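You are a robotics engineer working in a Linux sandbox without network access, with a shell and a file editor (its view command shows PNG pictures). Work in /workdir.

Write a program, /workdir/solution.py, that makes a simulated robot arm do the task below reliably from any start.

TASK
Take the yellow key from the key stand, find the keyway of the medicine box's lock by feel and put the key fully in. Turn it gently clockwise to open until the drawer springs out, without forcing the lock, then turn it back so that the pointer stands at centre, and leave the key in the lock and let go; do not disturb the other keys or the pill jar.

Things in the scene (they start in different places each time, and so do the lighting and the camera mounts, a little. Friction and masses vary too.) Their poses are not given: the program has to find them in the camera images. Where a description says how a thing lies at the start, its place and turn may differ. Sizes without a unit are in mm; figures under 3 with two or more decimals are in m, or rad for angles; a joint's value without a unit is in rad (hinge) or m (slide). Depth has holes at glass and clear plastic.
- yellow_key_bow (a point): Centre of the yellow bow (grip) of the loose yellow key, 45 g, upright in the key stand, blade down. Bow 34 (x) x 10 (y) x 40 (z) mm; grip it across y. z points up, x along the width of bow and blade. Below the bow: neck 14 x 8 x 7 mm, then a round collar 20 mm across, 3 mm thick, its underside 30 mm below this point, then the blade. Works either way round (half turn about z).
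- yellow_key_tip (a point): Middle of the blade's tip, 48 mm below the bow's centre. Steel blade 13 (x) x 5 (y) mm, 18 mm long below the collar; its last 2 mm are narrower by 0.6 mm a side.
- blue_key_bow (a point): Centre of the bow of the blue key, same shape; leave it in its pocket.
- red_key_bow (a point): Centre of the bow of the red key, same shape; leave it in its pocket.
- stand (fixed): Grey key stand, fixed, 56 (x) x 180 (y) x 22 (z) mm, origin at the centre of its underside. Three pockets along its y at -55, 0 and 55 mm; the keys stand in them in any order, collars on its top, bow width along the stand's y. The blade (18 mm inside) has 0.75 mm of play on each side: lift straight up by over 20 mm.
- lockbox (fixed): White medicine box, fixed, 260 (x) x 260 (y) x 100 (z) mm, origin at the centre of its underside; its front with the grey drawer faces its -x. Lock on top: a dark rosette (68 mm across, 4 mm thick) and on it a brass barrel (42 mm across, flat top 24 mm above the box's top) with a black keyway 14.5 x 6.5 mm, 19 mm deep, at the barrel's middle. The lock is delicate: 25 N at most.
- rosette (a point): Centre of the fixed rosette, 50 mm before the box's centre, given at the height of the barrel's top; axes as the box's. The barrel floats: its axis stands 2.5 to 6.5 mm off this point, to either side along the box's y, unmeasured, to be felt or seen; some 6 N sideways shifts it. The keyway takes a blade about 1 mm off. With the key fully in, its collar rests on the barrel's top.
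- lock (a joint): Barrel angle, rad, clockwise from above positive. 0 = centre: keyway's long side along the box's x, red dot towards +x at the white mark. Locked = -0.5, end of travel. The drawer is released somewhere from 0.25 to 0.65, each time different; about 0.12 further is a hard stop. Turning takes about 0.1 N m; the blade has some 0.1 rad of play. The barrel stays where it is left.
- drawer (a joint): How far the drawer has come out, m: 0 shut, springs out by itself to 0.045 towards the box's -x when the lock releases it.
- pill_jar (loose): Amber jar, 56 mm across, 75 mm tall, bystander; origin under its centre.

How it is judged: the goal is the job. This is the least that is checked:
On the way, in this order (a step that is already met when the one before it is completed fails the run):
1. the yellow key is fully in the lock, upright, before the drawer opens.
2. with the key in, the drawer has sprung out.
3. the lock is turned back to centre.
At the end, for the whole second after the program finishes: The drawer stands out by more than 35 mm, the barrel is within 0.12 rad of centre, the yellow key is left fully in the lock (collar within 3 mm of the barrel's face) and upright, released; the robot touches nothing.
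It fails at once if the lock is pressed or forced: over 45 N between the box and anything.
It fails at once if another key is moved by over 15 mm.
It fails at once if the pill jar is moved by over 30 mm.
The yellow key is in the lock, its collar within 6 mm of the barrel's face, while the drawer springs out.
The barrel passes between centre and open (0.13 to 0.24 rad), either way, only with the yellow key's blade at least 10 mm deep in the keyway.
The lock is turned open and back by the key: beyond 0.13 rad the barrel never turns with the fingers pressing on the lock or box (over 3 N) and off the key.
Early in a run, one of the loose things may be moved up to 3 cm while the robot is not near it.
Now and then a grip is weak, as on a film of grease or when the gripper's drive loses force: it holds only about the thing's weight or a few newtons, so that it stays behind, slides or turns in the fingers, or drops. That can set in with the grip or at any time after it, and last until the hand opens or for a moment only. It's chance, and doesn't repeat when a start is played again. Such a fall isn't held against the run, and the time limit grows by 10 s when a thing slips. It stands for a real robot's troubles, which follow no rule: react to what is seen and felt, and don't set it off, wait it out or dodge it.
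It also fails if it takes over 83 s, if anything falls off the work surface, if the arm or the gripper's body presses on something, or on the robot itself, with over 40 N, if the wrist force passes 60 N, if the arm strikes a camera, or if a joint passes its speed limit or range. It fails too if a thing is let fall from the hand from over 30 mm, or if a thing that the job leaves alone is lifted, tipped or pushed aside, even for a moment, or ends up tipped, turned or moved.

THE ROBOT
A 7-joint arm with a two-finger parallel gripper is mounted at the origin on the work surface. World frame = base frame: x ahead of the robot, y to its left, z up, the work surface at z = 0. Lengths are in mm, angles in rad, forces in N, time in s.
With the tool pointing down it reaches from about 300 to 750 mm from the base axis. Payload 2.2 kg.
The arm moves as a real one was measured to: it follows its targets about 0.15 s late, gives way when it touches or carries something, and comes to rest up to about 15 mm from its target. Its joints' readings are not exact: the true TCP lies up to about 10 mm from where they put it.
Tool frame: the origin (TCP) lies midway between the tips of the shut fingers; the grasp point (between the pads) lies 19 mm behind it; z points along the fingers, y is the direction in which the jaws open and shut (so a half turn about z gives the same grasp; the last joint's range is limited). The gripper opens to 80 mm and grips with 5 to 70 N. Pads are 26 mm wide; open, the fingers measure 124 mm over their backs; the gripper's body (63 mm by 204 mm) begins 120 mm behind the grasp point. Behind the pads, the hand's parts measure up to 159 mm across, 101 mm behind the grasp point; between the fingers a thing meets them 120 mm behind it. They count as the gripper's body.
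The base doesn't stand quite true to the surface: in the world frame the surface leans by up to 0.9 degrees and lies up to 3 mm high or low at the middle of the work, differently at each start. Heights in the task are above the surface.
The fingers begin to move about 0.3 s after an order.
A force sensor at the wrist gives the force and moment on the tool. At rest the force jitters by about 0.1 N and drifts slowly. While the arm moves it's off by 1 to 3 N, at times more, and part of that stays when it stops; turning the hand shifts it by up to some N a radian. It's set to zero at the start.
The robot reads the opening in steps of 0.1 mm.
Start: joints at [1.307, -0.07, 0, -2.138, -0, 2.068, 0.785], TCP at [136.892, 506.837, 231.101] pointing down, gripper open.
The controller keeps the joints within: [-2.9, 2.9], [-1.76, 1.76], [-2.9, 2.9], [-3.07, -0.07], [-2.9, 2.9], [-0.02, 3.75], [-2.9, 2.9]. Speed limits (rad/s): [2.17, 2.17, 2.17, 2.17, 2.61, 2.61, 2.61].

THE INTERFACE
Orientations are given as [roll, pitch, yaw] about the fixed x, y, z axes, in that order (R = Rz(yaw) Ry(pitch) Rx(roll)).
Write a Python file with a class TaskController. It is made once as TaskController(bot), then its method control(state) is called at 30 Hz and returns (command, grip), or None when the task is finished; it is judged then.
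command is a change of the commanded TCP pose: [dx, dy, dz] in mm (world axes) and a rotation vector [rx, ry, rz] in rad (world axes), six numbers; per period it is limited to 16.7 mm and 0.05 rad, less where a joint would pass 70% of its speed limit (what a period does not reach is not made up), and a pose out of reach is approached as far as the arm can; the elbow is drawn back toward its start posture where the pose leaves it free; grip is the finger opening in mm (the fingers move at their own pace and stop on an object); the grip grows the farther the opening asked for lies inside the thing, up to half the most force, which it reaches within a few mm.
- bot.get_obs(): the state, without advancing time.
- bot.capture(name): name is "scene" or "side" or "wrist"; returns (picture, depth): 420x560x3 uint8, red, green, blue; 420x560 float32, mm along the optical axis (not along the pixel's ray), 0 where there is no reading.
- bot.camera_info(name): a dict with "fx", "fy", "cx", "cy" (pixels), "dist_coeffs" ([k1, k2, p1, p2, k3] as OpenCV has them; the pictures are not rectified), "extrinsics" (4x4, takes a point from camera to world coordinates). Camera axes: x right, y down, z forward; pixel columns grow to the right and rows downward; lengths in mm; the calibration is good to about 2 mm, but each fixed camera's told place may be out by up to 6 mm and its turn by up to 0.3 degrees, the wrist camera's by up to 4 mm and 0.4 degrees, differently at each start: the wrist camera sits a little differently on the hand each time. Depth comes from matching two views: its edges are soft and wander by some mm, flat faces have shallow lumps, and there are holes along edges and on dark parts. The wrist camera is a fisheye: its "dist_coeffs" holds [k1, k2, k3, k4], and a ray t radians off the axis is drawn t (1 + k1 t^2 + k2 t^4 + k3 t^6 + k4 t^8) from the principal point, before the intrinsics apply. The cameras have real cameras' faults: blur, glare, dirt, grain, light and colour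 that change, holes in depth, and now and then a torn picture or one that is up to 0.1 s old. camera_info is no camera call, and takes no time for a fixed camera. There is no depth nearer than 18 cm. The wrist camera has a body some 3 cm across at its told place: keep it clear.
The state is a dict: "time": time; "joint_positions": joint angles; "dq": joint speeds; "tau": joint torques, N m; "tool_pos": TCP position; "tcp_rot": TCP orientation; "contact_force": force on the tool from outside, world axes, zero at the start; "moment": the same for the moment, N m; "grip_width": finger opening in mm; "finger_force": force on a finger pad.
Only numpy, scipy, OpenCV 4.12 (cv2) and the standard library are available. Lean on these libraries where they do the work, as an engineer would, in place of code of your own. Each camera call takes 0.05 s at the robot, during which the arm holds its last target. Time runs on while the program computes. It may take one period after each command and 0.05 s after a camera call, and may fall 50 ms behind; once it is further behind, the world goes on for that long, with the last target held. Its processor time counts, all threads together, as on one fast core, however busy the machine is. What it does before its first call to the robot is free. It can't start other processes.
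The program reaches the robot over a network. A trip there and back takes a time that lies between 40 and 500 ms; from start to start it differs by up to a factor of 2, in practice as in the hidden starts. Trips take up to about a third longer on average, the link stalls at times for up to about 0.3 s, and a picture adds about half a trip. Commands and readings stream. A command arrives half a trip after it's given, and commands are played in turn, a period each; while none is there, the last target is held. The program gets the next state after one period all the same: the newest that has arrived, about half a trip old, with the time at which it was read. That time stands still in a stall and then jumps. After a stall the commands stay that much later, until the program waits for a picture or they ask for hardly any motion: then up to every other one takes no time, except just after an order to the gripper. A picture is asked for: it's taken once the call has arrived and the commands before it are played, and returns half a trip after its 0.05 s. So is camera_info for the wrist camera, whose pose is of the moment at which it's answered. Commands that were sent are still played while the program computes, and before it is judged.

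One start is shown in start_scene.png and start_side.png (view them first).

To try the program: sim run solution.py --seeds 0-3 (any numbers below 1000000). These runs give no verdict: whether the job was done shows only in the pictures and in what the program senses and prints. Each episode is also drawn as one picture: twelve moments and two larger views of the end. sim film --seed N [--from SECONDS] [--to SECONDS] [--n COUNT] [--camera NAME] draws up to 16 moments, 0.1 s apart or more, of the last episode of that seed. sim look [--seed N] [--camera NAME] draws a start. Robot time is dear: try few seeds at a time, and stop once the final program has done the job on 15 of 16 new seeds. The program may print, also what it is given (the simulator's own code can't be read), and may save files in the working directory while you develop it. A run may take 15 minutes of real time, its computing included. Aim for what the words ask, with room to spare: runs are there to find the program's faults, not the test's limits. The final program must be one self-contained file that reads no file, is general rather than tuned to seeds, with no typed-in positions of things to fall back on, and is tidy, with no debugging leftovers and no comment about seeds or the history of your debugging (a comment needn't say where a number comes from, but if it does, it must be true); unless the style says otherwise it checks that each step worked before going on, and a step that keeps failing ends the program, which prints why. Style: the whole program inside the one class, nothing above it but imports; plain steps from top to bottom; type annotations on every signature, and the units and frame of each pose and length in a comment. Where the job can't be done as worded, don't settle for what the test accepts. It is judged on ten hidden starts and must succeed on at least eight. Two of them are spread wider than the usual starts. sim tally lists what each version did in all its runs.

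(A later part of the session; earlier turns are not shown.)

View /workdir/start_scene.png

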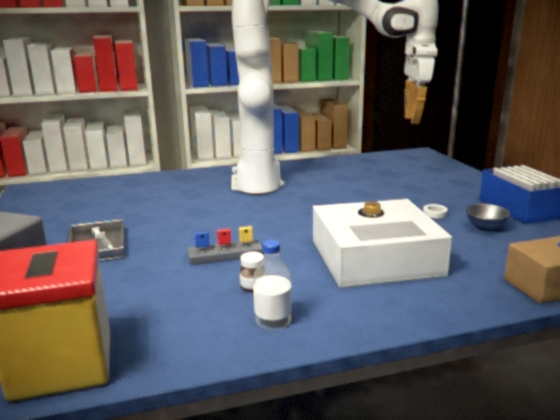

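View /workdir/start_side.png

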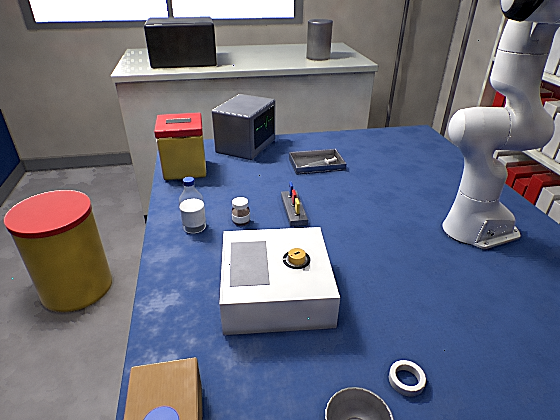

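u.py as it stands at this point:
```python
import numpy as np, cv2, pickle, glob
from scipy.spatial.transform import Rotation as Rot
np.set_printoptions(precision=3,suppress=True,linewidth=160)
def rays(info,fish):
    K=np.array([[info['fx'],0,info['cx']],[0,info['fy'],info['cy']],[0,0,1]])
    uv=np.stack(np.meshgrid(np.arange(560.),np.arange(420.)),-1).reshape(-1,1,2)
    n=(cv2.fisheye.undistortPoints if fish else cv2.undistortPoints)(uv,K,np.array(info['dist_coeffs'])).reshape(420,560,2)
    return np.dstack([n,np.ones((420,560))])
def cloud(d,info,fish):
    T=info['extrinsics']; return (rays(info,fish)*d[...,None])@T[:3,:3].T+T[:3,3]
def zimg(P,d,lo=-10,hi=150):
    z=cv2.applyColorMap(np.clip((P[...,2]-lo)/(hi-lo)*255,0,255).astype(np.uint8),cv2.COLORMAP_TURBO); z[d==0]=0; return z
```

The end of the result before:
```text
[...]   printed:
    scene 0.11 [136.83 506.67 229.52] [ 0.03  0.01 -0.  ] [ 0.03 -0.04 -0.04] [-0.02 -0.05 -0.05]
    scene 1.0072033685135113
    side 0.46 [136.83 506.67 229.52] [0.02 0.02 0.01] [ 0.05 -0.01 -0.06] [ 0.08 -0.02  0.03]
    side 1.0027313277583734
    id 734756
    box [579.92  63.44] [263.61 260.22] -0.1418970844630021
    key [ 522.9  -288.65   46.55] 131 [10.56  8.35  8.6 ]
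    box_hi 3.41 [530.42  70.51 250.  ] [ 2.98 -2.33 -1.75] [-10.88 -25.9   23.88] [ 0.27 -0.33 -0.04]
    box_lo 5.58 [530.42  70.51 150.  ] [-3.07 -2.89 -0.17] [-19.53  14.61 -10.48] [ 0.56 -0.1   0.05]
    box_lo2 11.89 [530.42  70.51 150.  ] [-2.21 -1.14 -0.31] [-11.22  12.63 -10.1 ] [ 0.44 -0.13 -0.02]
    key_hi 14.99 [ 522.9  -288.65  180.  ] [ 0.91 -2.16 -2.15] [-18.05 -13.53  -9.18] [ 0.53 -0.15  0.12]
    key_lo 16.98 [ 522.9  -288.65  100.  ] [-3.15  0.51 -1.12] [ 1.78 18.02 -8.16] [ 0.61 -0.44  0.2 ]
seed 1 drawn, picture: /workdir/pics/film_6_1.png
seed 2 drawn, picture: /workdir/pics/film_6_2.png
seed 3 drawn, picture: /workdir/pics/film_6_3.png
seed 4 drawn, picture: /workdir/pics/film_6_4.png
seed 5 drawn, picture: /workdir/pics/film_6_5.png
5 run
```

```bash
cd /workdir; python3 -c "
from u import *
rows=[];rows2=[]
for f in ['761187','747303','721983','774023','734756']:
    D=pickle.load(open('d/e1_%s.pkl'%f,'rb'))
    rows.append(np.hstack([cv2.resize(D[k][0][0][140:260,220:340,::-1],None,fx=3.2,fy=3.2,interpolation=cv2.INTER_CUBIC) for k in ['box_hi','box_lo','key_hi','key_lo']]))
    s=D['box_hi'][2];R=Rot.from_euler('xyz',s['tcp_rot']).as_matrix();T=D['box_hi'][1]['extrinsics']
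    for k in ['box_hi','box_lo','key_lo']:
      s=D[k][2];R=Rot.from_euler('xyz',s['tcp_rot']).as_matrix();T=D[k][1]['extrinsics']
      print(R.T@(T[:3,3]-s['tool_pos']),Rot.from_matrix(R.T@T[:3,:3]).as_euler('xyz'))
cv2.imwrite('m.png',np.vstack(rows))
o=[]
D=pickle.load(open('d/e1_747303.pkl','rb'))
for k in ['box_hi','box_lo','key_hi']:
    (im,d),info,_=D[k]; P=cloud(d,info,1); o.append(np.vstack([im[...,::-1],zimg(P,d)]))
cv2.imwrite('m2.png',np.hstack(o))
for s,p,r in D['log'][125:330:3]: print(round(s['time'],2),p-D['log'][125][1],s['tool_pos']-D['log'][125][1],(s['tcp_rot']-r+np.pi)%(2*np.pi)-np.pi)
"
```

View /workdir/m.png

View /workdir/m2.png

```text
[  66.498   -0.858 -184.787] [-0.227 -0.002  1.57 ]
[  66.493   -0.823 -184.792] [-0.227 -0.002  1.57 ]
[  66.514   -0.851 -184.803] [-0.227 -0.002  1.57 ]
[  66.503   -0.844 -184.807] [-0.227 -0.002  1.57 ]
[  66.506   -0.836 -184.804] [-0.227 -0.002  1.57 ]
[  66.502   -0.828 -184.803] [-0.227 -0.002  1.57 ]
[  66.505   -0.832 -184.791] [-0.227 -0.002  1.57 ]
[  66.51    -0.855 -184.818] [-0.227 -0.002  1.57 ]
[  66.499   -0.838 -184.793] [-0.227 -0.002  1.57 ]
[  66.492   -0.875 -184.796] [-0.227 -0.002  1.57 ]
[  66.503   -0.84  -184.804] [-0.227 -0.002  1.57 ]
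[  66.5     -0.843 -184.797] [-0.227 -0.002  1.57 ]
[  66.496   -0.85  -184.775] [-0.227 -0.002  1.57 ]
[  66.505   -0.845 -184.799] [-0.227 -0.002  1.57 ]
[  66.503   -0.845 -184.8  ] [-0.227 -0.002  1.57 ]
4.78 [0. 0. 0.] [-3.753 -2.979  0.111] [-0.014  0.021 -0.015]
4.87 [0. 0. 0.] [-3.491 -2.931  0.241] [-0.015  0.02  -0.012]
4.97 [0. 0. 0.] [-3.443 -2.942  0.301] [-0.015  0.02  -0.01 ]
5.08 [0. 0. 0.] [-3.425 -2.943  0.371] [-0.015  0.02  -0.01 ]
5.17 [0. 0. 0.] [-3.411 -2.949  0.424] [-0.015  0.02  -0.01 ]
5.48 [1. 0. 0.] [-3.366 -2.958  0.55 ] [-0.015  0.02  -0.009]
5.58 [1. 0. 0.] [-3.361 -3.024  0.556] [-0.015  0.02  -0.009]
5.68 [1. 0. 0.] [-3.247 -2.904  0.587] [-0.014  0.019 -0.009]
5.78 [1. 0. 0.] [-3.135 -2.816  0.653] [-0.014  0.019 -0.009]
5.88 [1. 0. 0.] [-3.116 -2.825  0.7  ] [-0.014  0.019 -0.009]
5.98 [2. 0. 0.] [-3.095 -2.855  0.737] [-0.014  0.019 -0.009]
6.08 [2. 0. 0.] [-3.089 -2.831  0.768] [-0.014  0.019 -0.009]
6.18 [2. 0. 0.] [-2.898 -2.818  0.842] [-0.014  0.018 -0.009]
6.28 [2. 0. 0.] [-2.753 -2.807  0.914] [-0.014  0.018 -0.009]
6.38 [2. 0. 0.] [-2.746 -2.807  0.933] [-0.014  0.018 -0.009]
6.48 [3. 0. 0.] [-2.741 -2.8    0.957] [-0.014  0.017 -0.009]
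6.58 [3. 0. 0.] [-2.737 -2.794  0.97 ] [-0.014  0.017 -0.009]
6.68 [3. 0. 0.] [-2.541 -2.764  1.056] [-0.014  0.017 -0.009]
6.78 [3. 0. 0.] [-2.395 -2.786  1.116] [-0.014  0.016 -0.009]
6.88 [3. 0. 0.] [-2.366 -2.78   1.135] [-0.014  0.016 -0.009]
6.98 [2. 0. 0.] [-2.366 -2.793  1.156] [-0.014  0.016 -0.009]
7.08 [2. 0. 0.] [-2.36  -2.769  1.164] [-0.014  0.016 -0.009]
7.18 [2. 0. 0.] [-2.365 -2.776  1.173] [-0.014  0.016 -0.009]
7.28 [2. 0. 0.] [-2.362 -2.765  1.187] [-0.014  0.016 -0.009]
7.38 [2. 0. 0.] [-2.333 -2.75   1.233] [-0.014  0.016 -0.009]
7.47 [1. 0. 0.] [-2.349 -2.768  1.223] [-0.014  0.016 -0.009]
7.58 [1. 0. 0.] [-2.341 -2.769  1.231] [-0.014  0.016 -0.009]
7.68 [1. 0. 0.] [-2.323 -2.761  1.266] [-0.014  0.016 -0.009]
7.78 [1. 0. 0.] [-2.346 -2.727  1.252] [-0.014  0.016 -0.009]
7.88 [1. 0. 0.] [-2.321 -2.732  1.283] [-0.014  0.016 -0.009]
7.98 [0. 0. 0.] [-2.341 -2.743  1.275] [-0.014  0.016 -0.009]
8.07 [0. 0. 0.] [-2.328 -2.747  1.284] [-0.014  0.016 -0.009]
8.18 [0. 0. 0.] [-2.34  -2.755  1.273] [-0.014  0.016 -0.009]
8.28 [0. 0. 0.] [-2.324 -2.726  1.302] [-0.014  0.016 -0.009]
8.38 [0. 0. 0.] [-2.313 -2.709  1.315] [-0.014  0.016 -0.009]
8.47 [0. 1. 0.] [-2.324 -2.704  1.315] [-0.014  0.016 -0.009]
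8.58 [0. 1. 0.] [-2.303 -2.707  1.339] [-0.014  0.016 -0.009]
8.68 [0. 1. 0.] [-2.341 -2.281  1.325] [-0.014  0.016 -0.009]
8.78 [0. 1. 0.] [-2.376 -1.62   1.323] [-0.014  0.016 -0.008]
8.88 [0. 1. 0.] [-2.378 -1.479  1.33 ] [-0.014  0.016 -0.008]
8.98 [0. 2. 0.] [-2.353 -1.66   1.358] [-0.014  0.016 -0.008]
9.08 [0. 2. 0.] [-2.367 -1.761  1.343] [-0.014  0.016 -0.008]
9.18 [0. 2. 0.] [-2.367 -1.406  1.364] [-0.014  0.016 -0.008]
9.28 [0. 2. 0.] [-2.424 -0.626  1.344] [-0.014  0.016 -0.007]
9.38 [0. 2. 0.] [-2.438 -0.453  1.343] [-0.014  0.016 -0.007]
9.48 [0. 3. 0.] [-2.422 -0.656  1.357] [-0.014  0.016 -0.007]
9.58 [0. 3. 0.] [-2.398 -0.764  1.377] [-0.014  0.016 -0.007]
9.62 [0. 3. 0.] [-2.419 -0.722  1.362] [-0.014  0.016 -0.007]
9.78 [0. 3. 0.] [-2.472  0.376  1.371] [-0.014  0.016 -0.006]
9.88 [0. 3. 0.] [-2.488  0.532  1.366] [-0.014  0.016 -0.005]
9.98 [0. 2. 0.] [-2.464  0.352  1.372] [-0.014  0.016 -0.006]
10.08 [0. 2. 0.] [-2.472  0.226  1.375] [-0.014  0.016 -0.006]
10.18 [0. 2. 0.] [-2.456  0.211  1.385] [-0.014  0.016 -0.006]
10.28 [0. 2. 0.] [-2.427 -0.202  1.39 ] [-0.014  0.016 -0.007]
10.38 [0. 2. 0.] [-2.409 -0.764  1.381] [-0.014  0.016 -0.008]
10.48 [0. 1. 0.] [-2.406 -0.897  1.371] [-0.014  0.016 -0.008]
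10.58 [0. 1. 0.] [-2.411 -0.752  1.368] [-0.014  0.016 -0.008]
10.68 [0. 1. 0.] [-2.421 -0.662  1.381] [-0.014  0.016 -0.008]
10.78 [0. 1. 0.] [-2.388 -1.177  1.388] [-0.014  0.016 -0.009]
10.88 [0. 1. 0.] [-2.362 -1.798  1.371] [-0.014  0.016 -0.009]
10.98 [0. 0. 0.] [-2.349 -1.925  1.384] [-0.014  0.016 -0.009]
11.08 [0. 0. 0.] [-2.374 -1.743  1.366] [-0.014  0.016 -0.009]
11.18 [0. 0. 0.] [-2.368 -1.647  1.386] [-0.014  0.016 -0.009]
11.28 [0. 0. 0.] [-2.344 -2.093  1.392] [-0.014  0.016 -0.009]
11.38 [0. 0. 0.] [-2.344 -2.836  1.345] [-0.014  0.016 -0.009]
11.78 [0.   0.   2.77] [-2.359 -2.64   1.357] [-0.014  0.016  0.019]
11.88 [0.    0.    9.913] [-2.362 -2.678  1.353] [-0.014  0.016  0.09 ]
11.97 [ 0.     0.    19.679] [-2.366 -2.541  1.359] [-0.012  0.016  0.185]
12.07 [ 0.     0.    30.321] [-1.608 -2.774  2.565] [-0.01   0.012  0.266]
```

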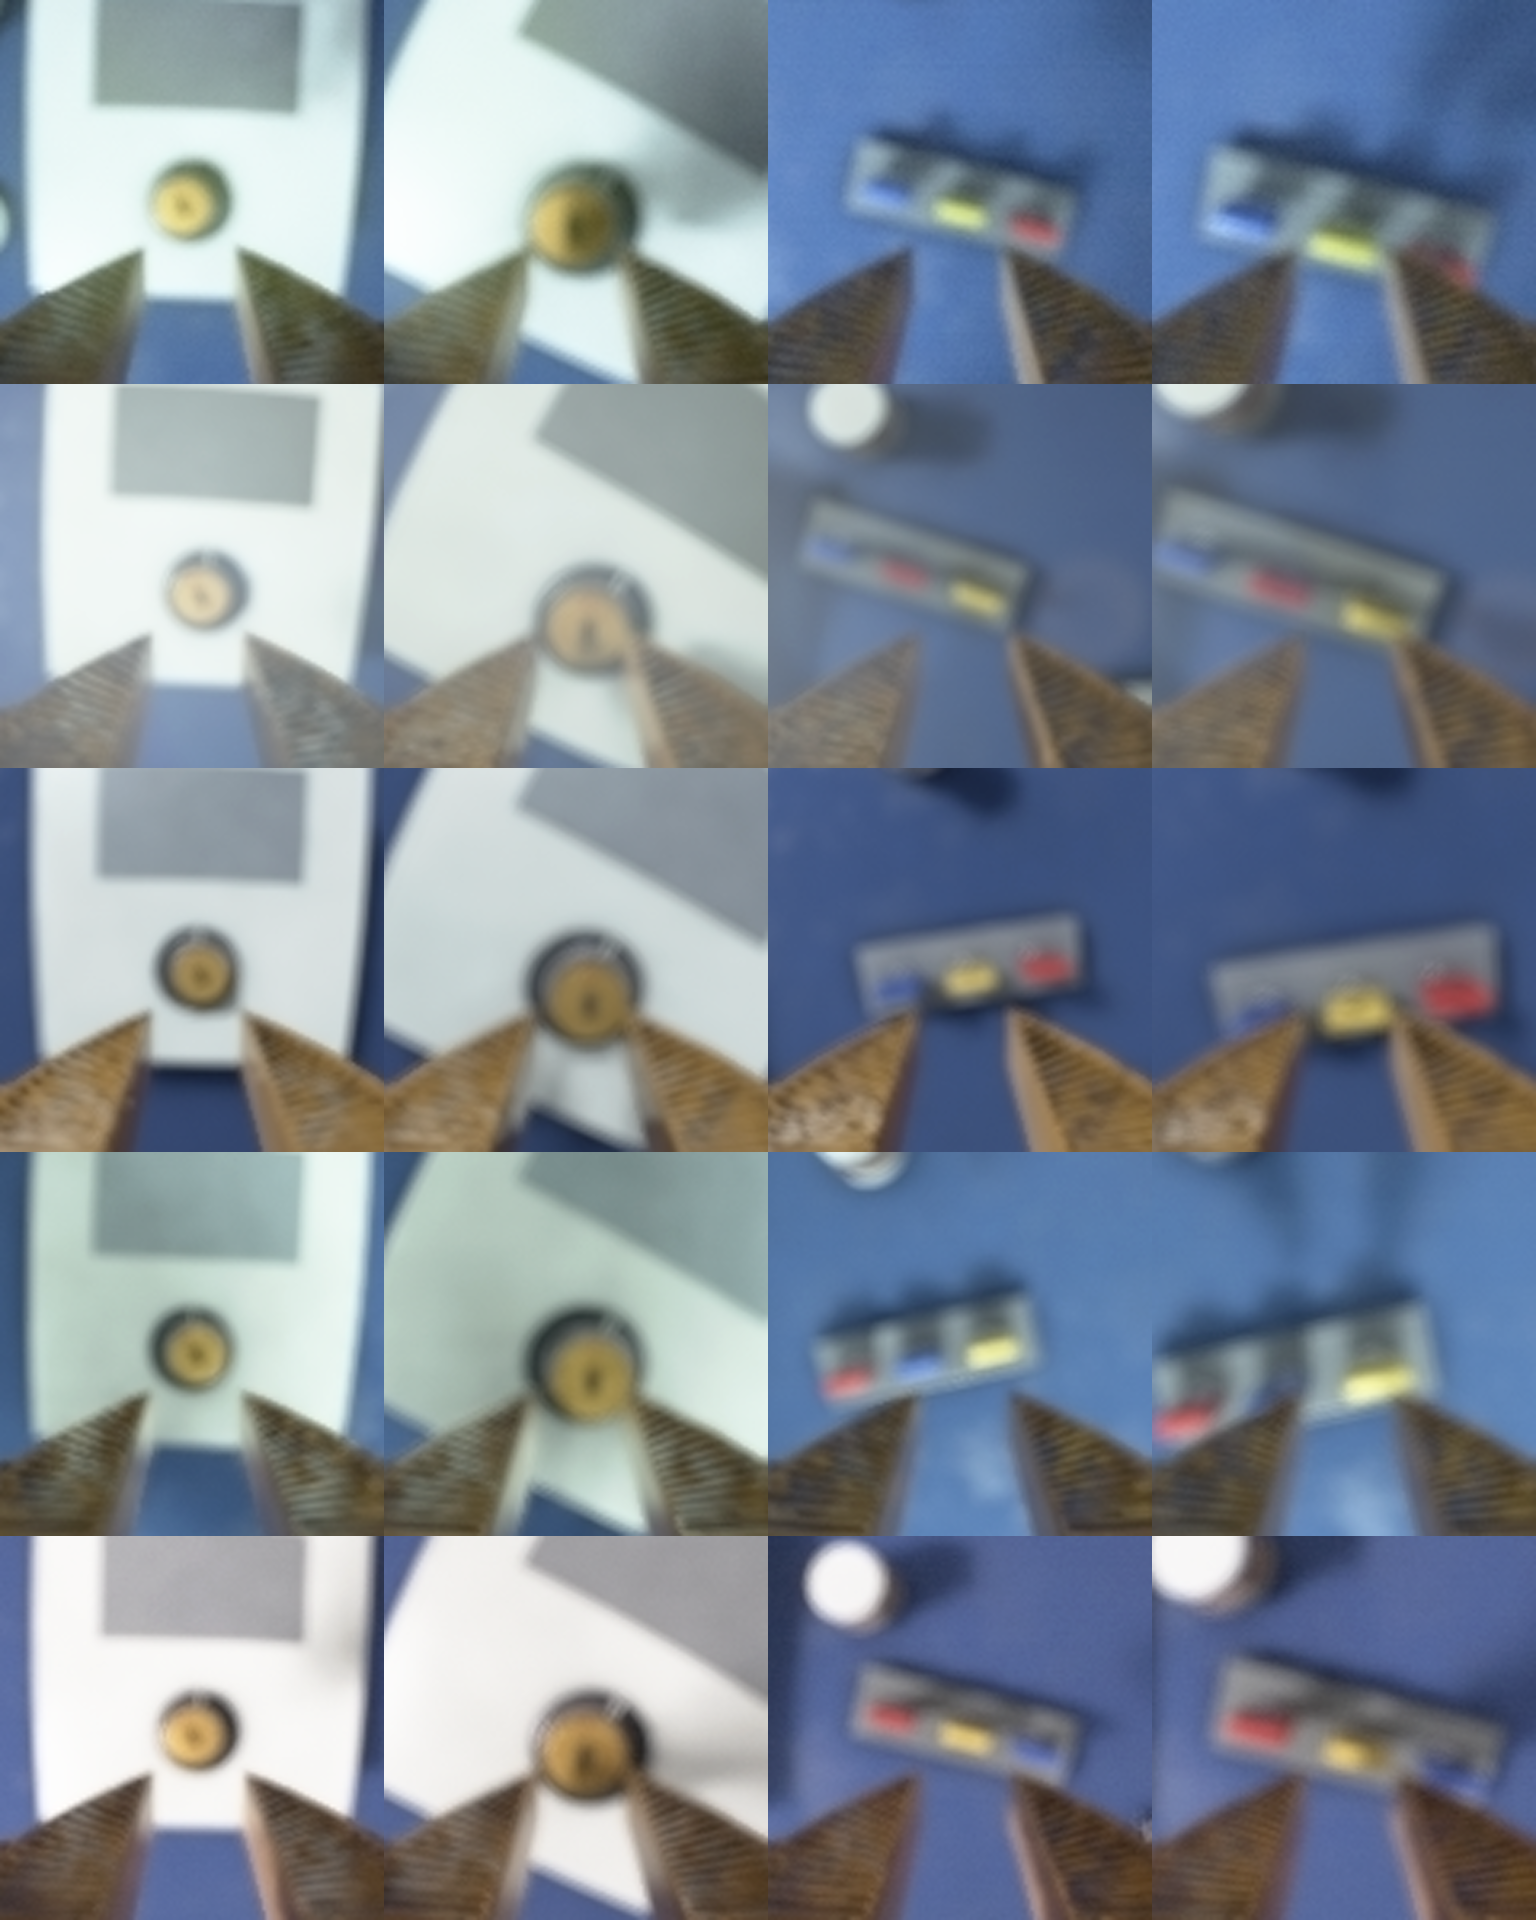

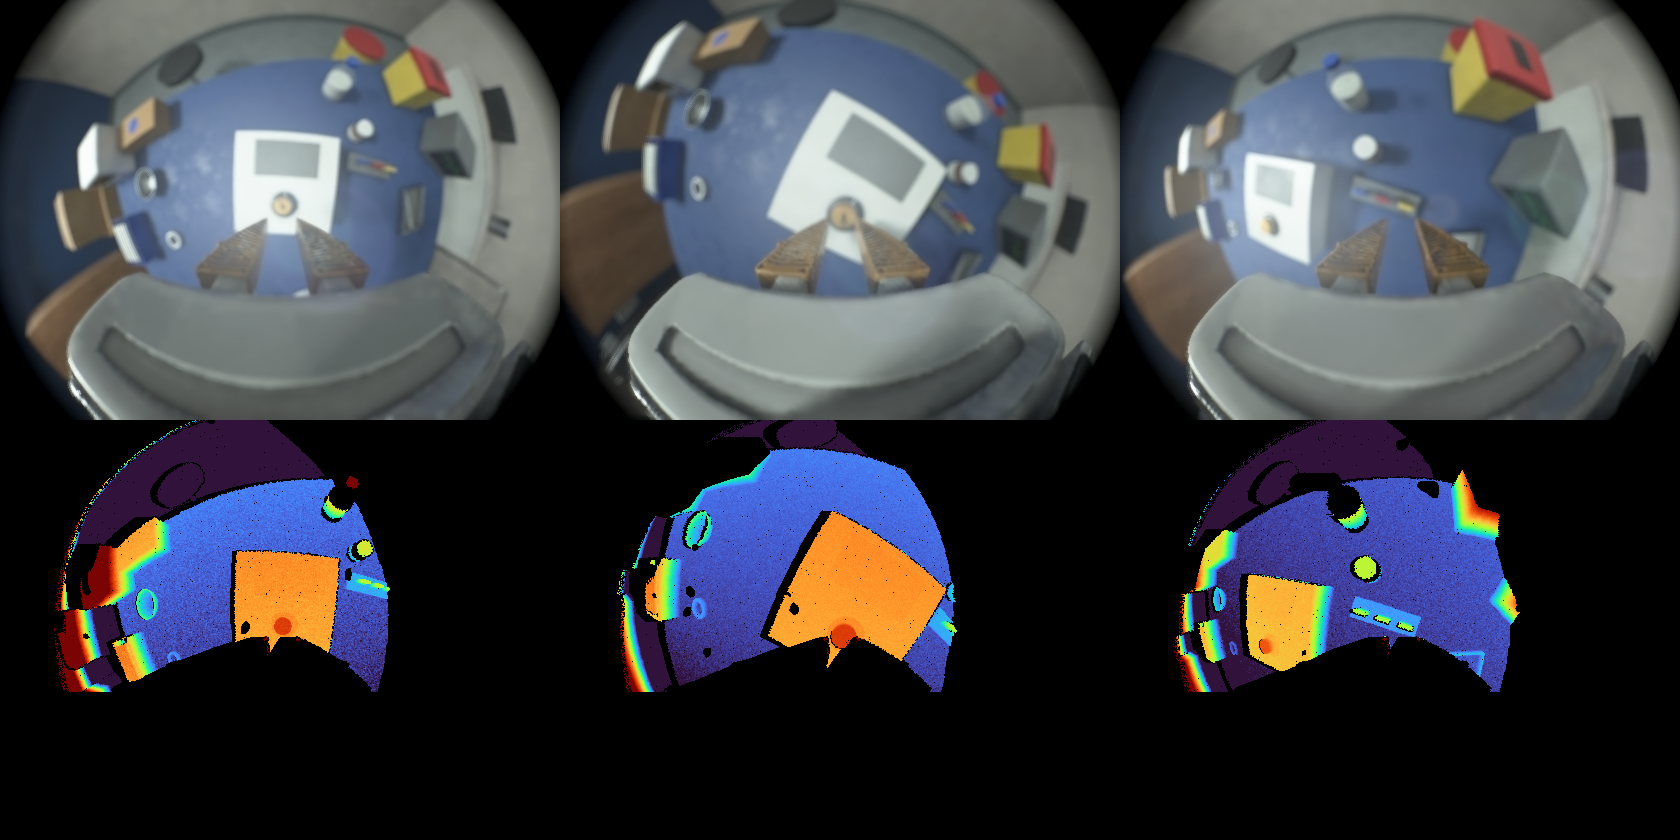

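```bash
cd /workdir; cat >> u.py <<'E'
def plane(P,z,tol=15):
    m=abs(P[:,2]-z)<tol
    for t in (6,3,3,2.5):
        c=P[m].mean(0); A=np.c_[P[:,:2]-c[:2],np.ones(len(P))]; k=np.linalg.lstsq(A[m],P[m,2],rcond=None)[0]; r=P[:,2]-A@k; m=abs(r)<t
    return k,c,r[m].std(),m.sum()
def fk(q):
    a=[0,0,0,.0825,-.0825,0,.088];d=[.333,0,.316,0,.384,0,0];al=np.array([0,-1,1,1,-1,1,1])*np.pi/2
    T=np.eye(4);ax=[]
    for i in range(7):
        A=np.eye(4);A[:3,:3]=Rot.from_rotvec([al[i],0,0]).as_matrix();A[0,3]=a[i]*1000
        B=np.eye(4);B[:3,:3]=Rot.from_rotvec([0,0,q[i]]).as_matrix();B[2,3]=d[i]*1000
        T=T@A@B;ax.append((T[:3,3].copy(),T[:3,2].copy()))
    return T,ax
E
python3 -c "
from u import *
for f in ['761187','747303','721983','774023','734756']:
    D=pickle.load(open('d/e1_%s.pkl'%f,'rb')); print(f)
    for k in ['box_hi','box_lo','box_lo2','key_hi','key_lo']:
      (im,d),info,s=D[k]; P=cloud(d,info,1); c=info['extrinsics'][:3,3]
      P=P[(d>0)&(np.hypot(*(P[...,:2]-c[:2]).transpose(2,0,1))<300)]
      out=[]
      for z in ([0,100] if 'box' in k else [0]):
        kk,cc,sd,n=plane(P,z); out.append((kk[:2]*1000,round(float(kk[2]+kk[:2]@(c[:2]-cc[:2])),1),round(float(sd),2),int(n)))
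      print(' ',k,*out)
    for k in ['scene','side']:
      (im,d),info,s=D[k]; P=cloud(d,info,0); P=P[(d>0)&(np.hypot(P[...,0]-500,P[...,1])<400)]; print(' ',k,plane(P,0,30)[0]*[1000,1000,1])
D=pickle.load(open('d/e1_747303.pkl','rb'))
for s,p,r in D['log'][0:460:6]:
    T,ax=fk(s['joint_positions']); x=s['tool_pos']
    J=np.array([np.r_[np.cross(z,x-o),z*300] for o,z in ax]).T
    e=np.r_[p-x,300*(Rot.from_euler('xyz',r)*Rot.from_euler('xyz',s['tcp_rot']).inv()).as_rotvec()]
    print(round(s['time'],2),np.round(np.linalg.pinv(J)@e*1000,1),np.round(s['dq']*1000),np.round(s['tau'],2))
print(T[:3,:3].T@(x-T[:3,3]))
"
```

```text
761187
  box_hi (array([8.574, 1.271]), 2.7, 1.36, 4993) (array([12.779,  0.74 ]), 103.3, 1.28, 6749)
  box_lo (array([8.013, 0.062]), 2.8, 1.26, 7685) (array([11.745,  0.588]), 103.6, 1.08, 14587)
  box_lo2 (array([ 8.275, -1.016]), 2.9, 1.25, 7695) (array([11.911, -0.208]), 103.6, 1.07, 14087)
  key_hi (array([ -0.128, -16.664]), 2.6, 1.31, 16300)
  key_lo (array([  0.584, -15.247]), 3.0, 1.15, 27033)
  scene [-13.03    0.154  -3.138]
  side [-15.226  -2.504   2.667]
747303
  box_hi (array([24.916, -1.524]), 4.6, 1.38, 5524) (array([26.919, -2.57 ]), 104.8, 1.29, 6579)
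  box_lo (array([24.674, -0.792]), 4.6, 1.23, 10120) (array([28.105, -1.238]), 104.6, 1.08, 13961)
  box_lo2 (array([24.853, -0.902]), 4.5, 1.25, 9882) (array([27.968, -2.353]), 104.6, 1.09, 13736)
  key_hi (array([ 13.914, -11.08 ]), 1.0, 1.31, 14666)
  key_lo (array([ 13.519, -12.219]), 0.8, 1.15, 24389)
  scene [ 2.207 15.518 -0.809]
  side [ 5.825 10.869  2.053]
721983
  box_hi (array([36.696,  5.182]), 4.0, 1.37, 5496) (array([39.672,  6.422]), 104.2, 1.28, 6548)
  box_lo (array([34.173,  5.453]), 3.7, 1.25, 9387) (array([37.557,  5.688]), 103.8, 1.07, 14158)
  box_lo2 (array([34.292,  5.041]), 3.6, 1.25, 9358) (array([37.49 ,  5.007]), 103.8, 1.1, 14074)
  key_hi (array([ 27.465, -10.133]), 2.0, 1.3, 16400)
  key_lo (array([27.371, -8.785]), 1.8, 1.15, 27287)
  scene [15.553  1.007 -4.578]
  side [15.364 -1.233  0.505]
774023
  box_hi (array([13.587, -3.266]), 5.4, 1.37, 5540) (array([15.834, -4.015]), 105.3, 1.28, 6479)
  box_lo (array([13.224, -5.738]), 4.7, 1.25, 8146) (array([16.233, -6.985]), 104.5, 1.07, 14422)
  box_lo2 (array([12.799, -6.098]), 4.8, 1.23, 8459) (array([16.314, -7.438]), 104.5, 1.07, 14575)
  key_hi (array([  2.471, -19.914]), 5.9, 1.29, 16844)
  key_lo (array([  3.623, -17.337]), 5.6, 1.14, 27833)
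  scene [-13.745  -6.05   10.485]
  side [-12.549  -1.017  -1.738]
734756
  box_hi (array([23.312,  4.881]), 4.0, 1.36, 4991) (array([25.618,  4.141]), 104.2, 1.29, 6608)
  box_lo (array([21.817,  5.874]), 3.6, 1.25, 8895) (array([25.053,  4.946]), 103.8, 1.08, 14307)
  box_lo2 (array([21.677,  4.758]), 3.7, 1.23, 8907) (array([25.483,  4.24 ]), 103.8, 1.07, 14227)
  key_hi (array([13.182, -4.6  ]), -1.0, 1.3, 13668)
  key_lo (array([12.777, -5.847]), -1.2, 1.16, 23560)
  scene [-3.583  9.372  2.8  ]
  side [ 0.773 15.905 -0.84 ]
0.0 [-0.4 -0.9 -0.4 -1.  -0.   0.1  0.5] [ 1. -1.  0. -2.  1.  0.  0.] [ -0.06 -28.87  -0.1   23.03   0.57   2.45  -0.08]
0.61 [-17.2 -42.1 -16.  -46.9  -1.2   4.9  25.2] [-0.  0. -0.  1.  1.  0. -0.] [ -1.   -29.11  -1.04  22.7    0.55   2.35   0.02]
0.81 [ -47.2 -127.5  -42.7 -136.9   -6.    14.7   79.1] [-118. -101. -125. -156.   -0.    0.   32.] [ -3.38 -32.37  -3.27  22.15   0.23   1.96   0.46]
1.01 [ -72.8 -183.9  -56.9 -186.6  -23.1   16.3  128.2] [-299. -425. -228. -430.  -44.    2.  183.] [ -1.71 -30.66  -1.51  22.35  -0.04   1.64   0.48]
1.21 [-106.1 -183.   -66.6 -170.8  -42.     0.1  149.2] [-447. -562. -283. -510. -138.  -25.  283.] [ -1.39 -25.23  -0.83  22.26   0.     1.35   0.43]
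1.41 [-141.1 -142.9  -77.3 -115.   -57.   -17.9  148.6] [-581. -462. -318. -371. -197.  -50.  284.] [ -1.42 -20.61  -0.22  22.57   0.02   1.5    0.32]
1.61 [-152.2  -66.3  -82.3  -35.9  -55.8  -25.7  134.3] [-707. -252. -359. -140. -194.  -28.  207.] [ -0.43 -17.43   1.72  22.57   0.04   1.43   0.39]
1.81 [-131.7   24.3  -79.8   45.   -36.7  -24.1  117.5] [-681.   -5. -322.   29. -122.   -3.  184.] [ -0.1  -16.2    2.83  24.34   0.03   2.02   0.27]
2.01 [-90.6 103.4 -70.  106.9  -8.9 -17.5  98.3] [-547.  188. -268.  275.    3.   -0.  158.] [  0.21 -13.94   3.53  24.34   0.07   2.45   0.43]
2.2 [-49.  120.5 -52.3 114.4  20.5 -16.1  77.4] [-404.  406. -164.  394.    1.   -1.  162.] [  0.34 -16.13   3.83  23.95   1.15   2.71   0.47]
2.41 [-12.   65.4 -19.   66.3  33.8 -20.3  45.9] [-288.  373.  -10.  327.  112.   -1.   95.] [  0.22 -20.23   3.1   24.13   1.78   2.56   0.48]
2.61 [  1.5  15.4   1.3  23.   20.8 -21.8  29.5] [-103.  136.   55.  101.   73.   -1.   33.] [  0.05 -22.7    4.3   24.2    1.62   2.05   0.47]
2.8 [ -0.2   8.6  -1.3  17.4  17.6 -21.4  18.4] [-127.    0.  151.    2.   29.    1.   16.] [ -1.63 -22.41   1.99  24.54   1.59   2.03   0.48]
3.01 [  0.3  10.8  -2.1  17.3  18.4 -20.9  13.1] [-141.   -0.  122.    0.   26.   -1.   -1.] [ -1.15 -22.31   2.51  24.12   1.62   2.06   0.36]
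3.41 [  2.4  14.2  -5.2  10.8  19.5 -11.2 -11.5] [-26.   6.  23.  -0.   4.   0.   0.] [ -1.19 -22.61   2.    24.13   1.55   1.99   0.19]
3.61 [  8.8  23.8 -15.  -17.6  20.9  29.8 -90.8] [-69.  40.  74.   1.   1.  -0.   0.] [ -1.15 -21.83   2.16  22.58   1.6    2.2   -0.46]
3.8 [  13.5   29.4  -23.7  -52.1   21.6   89.8 -172.9] [ -74.  113.   58.  -84.   35.   48. -381.] [ -1.39 -22.35   1.6   21.89   1.61   3.42  -0.51]
4.01 [  13.6   31.4  -22.   -57.    22.1  109.3 -197.2] [ -66.  157.   38. -186.   44.  315. -601.] [ -1.2  -23.9    1.4   22.33   1.44   3.21  -0.51]
4.21 [  10.6   31.7  -17.3  -45.5   24.4   99.5 -185.1] [ -62.  162.   43. -170.   50.  324. -640.] [ -1.29 -24.96   1.26  22.17   1.52   3.25  -0.47]
4.4 [   6.1   23.5  -10.9  -27.9   24.9   72.6 -136.1] [ -69.  146.   56. -122.   49.  266. -546.] [ -1.34 -25.92   1.01  21.95   1.57   3.22  -0.38]
4.6 [  1.6   3.4  -5.  -10.1  22.1  33.7 -58.3] [ -78.   85.   75.  -43.   28.  129. -295.] [ -1.32 -26.9    0.82  21.82   1.44   3.31  -0.48]
4.81 [  0.3  -2.7  -3.7  -7.7  21.7  23.3 -30.6] [-84.   2.  83.  -1.   7.  11. -46.] [ -1.31 -26.82   0.71  21.36   1.56   3.14  -0.45]
5.01 [  0.1  -2.4  -3.6  -7.7  22.   22.8 -27.3] [-79.   1.  77.   1.   6.  -1. -12.] [ -1.27 -26.93   0.71  21.43   1.42   3.18  -0.51]
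5.21 [  0.1  -1.4  -3.7  -6.8  22.3  22.8 -27. ] [-72.   1.  72.  -1.   7.  -1.  -5.] [ -1.26 -26.85   0.65  21.36   1.48   3.18  -0.62]
5.62 [  0.2   0.9  -3.7  -4.4  22.8  22.4 -27.2] [-23.  -0.  25.  -1.   5.   4.  -3.] [ -1.39 -26.82   0.72  21.5    1.47   3.23  -0.47]
5.82 [  0.1   1.1  -3.7  -4.3  22.3  21.7 -26.9] [-61.   1.  60.   1.   6.   0.  -6.] [ -1.25 -26.91   0.59  21.63   1.37   3.25  -0.52]
6.02 [  0.2   4.1  -3.7  -1.1  22.9  21.2 -27.4] [-59.  -0.  57.  -0.   5.   1.  -4.] [ -1.27 -26.79   0.62  21.57   1.51   3.32  -0.51]
6.22 [  0.2   4.2  -3.6  -1.1  22.6  20.4 -27.1] [-54.  -1.  52.  -0.   7.   5.  -6.] [ -1.23 -26.75   0.6   21.73   1.54   3.27  -0.53]
6.42 [  0.2   5.1  -3.6  -0.2  22.6  20.  -27. ] [-50.   0.  50.  -0.   5.   0.  -2.] [ -1.24 -26.65   0.61  21.83   1.45   3.27  -0.51]
6.62 [  0.2   7.2  -3.7   2.3  22.9  19.6 -27.3] [-45.  -1.  44.   1.   5.   6.  -4.] [ -1.28 -26.63   0.66  22.03   1.46   3.15  -0.52]
6.82 [  0.2   7.3  -3.6   2.3  22.6  18.6 -27. ] [-43.   1.  44.  -2.   4.   0.  -4.] [ -1.28 -26.55   0.59  22.     1.47   3.26  -0.5 ]
7.02 [  0.3   4.6  -3.5  -1.1  22.   19.1 -26.4] [-40.  -0.  40.   1.   3.  -2.  -3.] [ -1.22 -26.63   0.62  22.     1.46   3.2   -0.48]
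7.22 [  0.2   4.7  -3.5  -1.1  22.2  19.1 -26.6] [-38.   1.  38.   1.   2.  -0.  -1.] [ -1.24 -26.68   0.49  21.71   1.39   3.11  -0.5 ]
7.42 [  0.2   4.   -3.5  -1.9  22.1  19.2 -26.6] [-35.  -0.  33.   1.   3.  -1.  -3.] [ -1.27 -26.64   0.56  21.61   1.39   3.19  -0.49]
7.62 [  0.2   1.9  -3.4  -4.4  21.9  19.6 -26.3] [-33.   0.  33.  -0.   3.  -0.  -1.] [ -1.31 -26.75   0.47  21.38   1.5    3.07  -0.42]
7.82 [  0.2   2.   -3.5  -4.4  22.   19.6 -26.6] [-29.   0.  29.   0.   2.   1.  -1.] [ -1.36 -26.8    0.4   21.28   1.44   3.07  -0.46]
8.02 [  0.2  -0.8  -3.4  -7.7  21.7  20.1 -26.2] [-28.   0.  28.  -0.   1.   1.  -2.] [ -1.29 -26.81   0.43  21.37   1.44   3.1   -0.55]
8.22 [  0.2  -0.8  -3.5  -7.7  21.8  20.1 -26.3] [-24.   0.  26.   1.   2.  -1.   1.] [ -1.27 -26.86   0.45  21.05   1.46   3.07  -0.53]
8.42 [  0.4  -0.8  -3.2  -7.7  21.9  20.1 -26. ] [-24.  -0.  24.   0.   2.   1.  -2.] [ -1.25 -26.87   0.38  21.     1.5    3.11  -0.5 ]
8.61 [  1.1  -0.6  -2.4  -7.5  21.9  20.  -24.5] [-22.  -1.  25.  -1.   4.   1.   0.] [ -1.09 -26.89   0.59  21.04   1.46   2.88  -0.45]
8.82 [ -0.   -0.6  -3.5  -7.5  21.5  20.1 -24.8] [-17.   1.  22.  -0.   1.   1.   1.] [ -1.37 -26.87   0.3   21.11   1.52   2.98  -0.49]
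9.02 [  1.1  -0.4  -2.3  -7.3  21.8  20.  -23.2] [-22.   0.  19.  -0.   1.   2.  -0.] [ -1.19 -26.71   0.47  21.01   1.5    2.99  -0.51]
9.22 [  0.5  -0.3  -2.9  -7.3  21.3  20.  -23.4] [-8.  1. 26. -1.  4.  2.  1.] [ -1.29 -26.89   0.39  21.     1.45   3.    -0.47]
9.41 [  0.2  -0.3  -3.2  -7.3  21.3  20.  -23.1] [-17.  -0.  13.   1.   1.   0.  -1.] [ -1.36 -26.92   0.41  21.03   1.53   3.02  -0.47]
9.61 [  1.1  -0.2  -2.2  -7.1  21.5  19.9 -21.9] [-15.   1.  18.   2.   5.   0.   1.] [ -1.05 -26.73   0.55  21.04   1.47   3.    -0.55]
9.82 [ -0.   -0.1  -3.3  -7.1  21.   20.  -22.1] [-7.  0. 11.  1.  1.  1. -0.] [ -1.35 -26.77   0.22  21.11   1.49   3.09  -0.31]
10.02 [ -0.8  -0.3  -4.2  -7.3  20.9  20.1 -24.1] [-13.  -1.  10.   1.   1.  -1.   0.] [ -1.22 -26.89   0.36  21.1    1.45   3.07  -0.4 ]
10.21 [ -0.7  -0.3  -4.1  -7.3  21.   20.  -24.3] [-13.   1.   8.  -0.   0.   2.   1.] [ -1.4  -26.8    0.17  21.04   1.46   3.1   -0.47]
10.41 [  0.1  -0.3  -3.4  -7.4  21.2  20.1 -24.9] [-14.   0.  11.  -1.  -0.  -0.   0.] [ -1.07 -26.93   0.48  21.01   1.51   2.99  -0.5 ]
10.62 [ -0.8  -0.5  -4.4  -7.5  21.3  20.1 -26.5] [-9. -1. 11. -1. -1. -1. -0.] [ -1.3  -26.86   0.37  21.02   1.43   3.02  -0.4 ]
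10.82 [ -0.1  -0.5  -3.7  -7.5  21.4  20.1 -26.2] [-19.  -0.   3.   1.   1.   1.  -7.] [ -1.24 -26.9    0.48  21.01   1.44   3.    -0.44]
11.02 [ -0.6  -0.6  -4.3  -7.7  21.4  20.1 -27.7] [-8.  0. 11. -1. -1.  1. -1.] [ -1.26 -26.78   0.36  21.06   1.42   3.    -0.43]
11.21 [ -0.8  -0.6  -4.5  -7.7  21.5  20.2 -27.8] [-10.  -0.   5.   1.   0.  -1.  -5.] [ -1.48 -26.91   0.09  20.95   1.45   3.06  -0.5 ]
11.42 [  0.3  -1.1  -3.1  -7.2  21.7  19.2 -22.6] [-12.  -0.   9.  -1.   2.  -0.  -4.] [ -1.13 -26.89   0.55  21.1    1.5    3.08  -0.5 ]
11.91 [ -4.  -19.9   0.7   7.6  22.5 -15.5 102.2] [-7.  1.  4.  0. 16. -1.  0.] [ -1.45 -27.39   0.26  21.54   1.47   3.09  -0.16]
12.1 [ -8.6 -48.1   8.6  29.5  16.6 -71.2 275.7] [-42. -57.  28.  42.   8.  -2. 548.] [ -1.07 -30.55   0.71  24.2    1.49   2.42   0.69]
12.3 [-10.8 -41.4  11.6  33.4  13.6 -94.2 262.2] [ -47. -181.   60.  119.    0. -241.  986.] [ -1.25 -28.67   0.4   23.49   1.36   1.41   0.39]
12.51 [-12.   -4.2  -6.   16.9  14.8 -44.6  69.6] [ -38. -122.   37.   56.   -1. -170.  641.] [ -1.27 -25.74   0.21  22.78   1.37   1.58   0.35]
12.71 [-37.9  12.  -51.3  16.2  10.5 -24.8 -84.1] [-121.   -2.    0.    0.   -1.  -12.    2.] [ -3.14 -25.56  -2.58  22.99   1.28   1.58   0.2 ]
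12.91 [ -60.7   37.8  -89.    37.2    4.   -17.7 -204.2] [-241.   25. -253.    2.    1.   -2. -488.] [ -2.85 -24.73  -2.84  23.81   0.5    1.93  -0.6 ]
13.11 [ -67.7   86.   -98.3   87.3    4.8  -17.  -248.8] [-321.  175. -341.  176.    1.   -2. -816.] [ -1.17 -24.98  -0.82  24.02   0.47   2.39  -0.54]
13.31 [ -68.8  130.3  -89.5  137.    29.1  -24.9 -261.8] [-359.  354. -306.  368.    0.   -0. -896.] [ -0.84 -26.5   -0.39  23.9    1.     2.52  -0.44]
13.51 [ -67.7  151.6  -61.2  170.9   64.3  -44.9 -242.8] [-393.  486. -205.  520.  107.   -1. -880.] [ -0.28 -29.44  -0.09  23.84   1.45   2.16  -0.54]
13.71 [ -59.6  133.2  -24.7  167.7   66.2  -74.6 -178.6] [-383.  512.  -64.  577.  154.  -31. -713.] [  0.28 -33.44  -0.3   23.76   1.51   1.4   -0.55]
13.91 [-29.7  69.2   1.4 102.   39.9 -71.3 -81.7] [-260.  388.    0.  484.   99. -138. -421.] [  0.61 -37.26  -0.29  23.92   1.52   1.51  -0.48]
14.11 [ -7.   16.9   8.6  37.9  23.  -50.5 -27.8] [-80. 125.  66. 166.   4. -82. -59.] [  0.91 -39.56   0.43  23.94   1.52   1.48  -0.43]
14.31 [ -8.6   9.7   4.4  26.5  18.8 -41.3 -23.5] [-46.   1.  73.  17.  -0. -20.  -1.] [ -1.94 -39.1   -1.79  24.22   1.09   1.6   -0.43]
14.5 [ -7.    9.1   3.7  25.2  14.3 -40.  -20.6] [-83.  -0.  74.   0.  -1.  -1.  -1.] [ -1.15 -39.26  -1.    24.25   0.83   1.57  -0.4 ]
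14.91 [ -4.6  11.9   2.6  19.3   7.5 -31.  -15.9] [-15.   0.  13.   1.  -0.   1.   0.] [ -1.09 -39.47  -0.79  24.32   0.68   1.48  -0.37]
15.11 [ -5.2  28.6   3.5  -1.3  10.1   6.8 -17.5] [-53.  18.  59.   0.   0.   1.  -1.] [ -1.23 -37.33  -0.81  22.53   0.47   1.5   -0.33]
15.31 [ -5.   37.5   4.4 -25.2  11.5  58.2 -18.3] [-67. 140.  69. -32.   1.   1.   1.] [ -1.18 -37.73  -0.68  21.54   0.5    2.97  -0.31]
15.51 [ -5.   32.6   5.3 -30.6  12.5  80.6 -18.8] [-60. 176.  69. -89.   1. 238.   1.] [ -1.12 -39.82  -0.58  22.04   0.66   3.28  -0.34]
15.71 [ -5.2  19.1   5.3 -20.4  11.5  59.2 -18.1] [-53. 144.  61. -73.   0. 218.  -1.] [ -1.18 -41.28  -0.82  22.17   0.67   3.29  -0.33]
15.91 [ -4.2  -0.8   3.9 -10.2   7.5  28.6 -15.7] [-46.  68.  51. -20.  -0.  97.   1.] [ -1.11 -42.24  -0.71  21.99   0.51   3.37  -0.42]
16.11 [ -2.9  -5.4   2.8  -9.6   4.   21.1 -13.4] [-36.  -0.  38.   1.  -1.   7.   1.] [ -1.16 -42.01  -0.6   21.81   0.36   3.22  -0.3 ]
16.31 [ -1.8  -5.6   1.8  -9.6   0.9  20.4 -11.5] [-36.  -0.  38.   1.   1.   4.   0.] [ -1.04 -42.08  -0.53  21.8    0.06   3.17  -0.31]
[ -0.   -0.  312.3]
```

```bash
cd /workdir; cat > t1.py <<'E'
from u import *
def frame(info,d,h):
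    P=cloud(d,info,1); c=info['extrinsics'][:3,3]
    Q=P[(d>0)&(np.hypot(*(P[...,:2]-c[:2]).transpose(2,0,1))<300)]
    k,cc,_,_=plane(Q,h); n=np.r_[-k[:2],1]; n/=np.linalg.norm(n)
    R=Rot.align_vectors([n],[[0,0,1]])[0].as_matrix(); o=np.r_[cc[:2],k[2]]-n*h
    o=o+R[:,:2]@(R[:,:2].T@(c-o))
    return R,o,(P-o)@R
def ortho(im,info,R,o,c,z,half,res):
    g=np.arange(-half,half+res/2,res); X,Y=np.meshgrid(g+c[0],g+c[1]); W=np.dstack([X,Y,0*X+z])@R.T+o
    T=info['extrinsics']; C=(W-T[:3,3])@T[:3,:3]
    K=np.array([[info['fx'],0,info['cx']],[0,info['fy'],info['cy']],[0,0,1]])
    uv=cv2.fisheye.distortPoints((C[...,:2]/C[...,2:]).reshape(-1,1,2),K,info['dist_coeffs']).reshape(*X.shape,2).astype(np.float32)
    return cv2.remap(im.astype(np.float32),uv,None,cv2.INTER_CUBIC)
if __name__=='__main__':
  rows=[]
  for f in ['761187','747303','721983','774023','734756']:
    D=pickle.load(open('d/e1_%s.pkl'%f,'rb')); print(f); row=[]
    (im,d),info,s=D['box_hi']; R,o,L=frame(info,d,100); m=(d>0)&(abs(L[...,2]-124)<5)&(np.hypot(L[...,0],L[...,1])<150); c=np.median(L[m],0)
    for k in ['box_hi','box_lo','box_lo2']:
      (im,d),info,s=D[k]; L=(cloud(d,info,1)-o)@R; m=(d>0)&(abs(L[...,2]-124)<8)&(np.hypot(L[...,0]-c[0],L[...,1]-c[1])<35); print(L[m].mean(0)-c*[1,1,0])
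      v=ortho(im,info,R,o,c,124,40,.4); v[100,::4]=0;v[::4,100]=0; row.append(v)
    (im,d),info,s=D['key_hi']; R,o,L=frame(info,d,0); 
    hs=cv2.cvtColor(im,cv2.COLOR_RGB2HSV); m=(d>0)&(abs(L[...,2]-66)<12)&(hs[...,0]>15)&(hs[...,0]<45)&(hs[...,1]>50)&(np.hypot(L[...,0],L[...,1])<120); c=np.median(L[m],0); print(c,m.sum())
    for k in ['key_hi','key_lo']:
      (im,d),info,s=D[k]; row.append(ortho(im,info,R,o,c,72,100,1))
    (im,d),info,s=D['key_hi']; Z=zimg(L,d,-10,90)[...,::-1]; row.append(ortho(Z,info,R,o,c,72,100,1))
    rows.append(np.hstack(row))
  cv2.imwrite('m.png',cv2.resize(np.vstack(rows)[...,::-1].clip(0,255).astype(np.uint8),None,fx=1.4,fy=1.4))
E
python3 t1.py
```

View /workdir/m.png

```text
761187
[ -0.309  -0.347 123.964]
[ -2.72   -0.535 124.489]
[ -2.934   0.143 124.429]
[-65.056   2.889  70.335] 64
747303
[ -0.009   0.021 123.234]
[  0.511   2.947 123.453]
[  0.567   3.384 123.388]
[-63.279 -12.489  69.993] 60
721983
[  0.1    -0.128 123.776]
[ -0.985   3.785 123.59 ]
[ -0.806   4.335 123.638]
[-74.546  -5.624  70.885] 72
774023
[  0.533   0.276 123.432]
[  0.359   2.624 122.995]
[  0.424   3.304 123.004]
[-57.845 -13.284  70.311] 64
734756
[  0.474  -0.073 123.623]
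[ -0.785   3.501 123.283]
[ -0.436   4.075 123.41 ]
[-55.167  -6.548  69.998] 61
```

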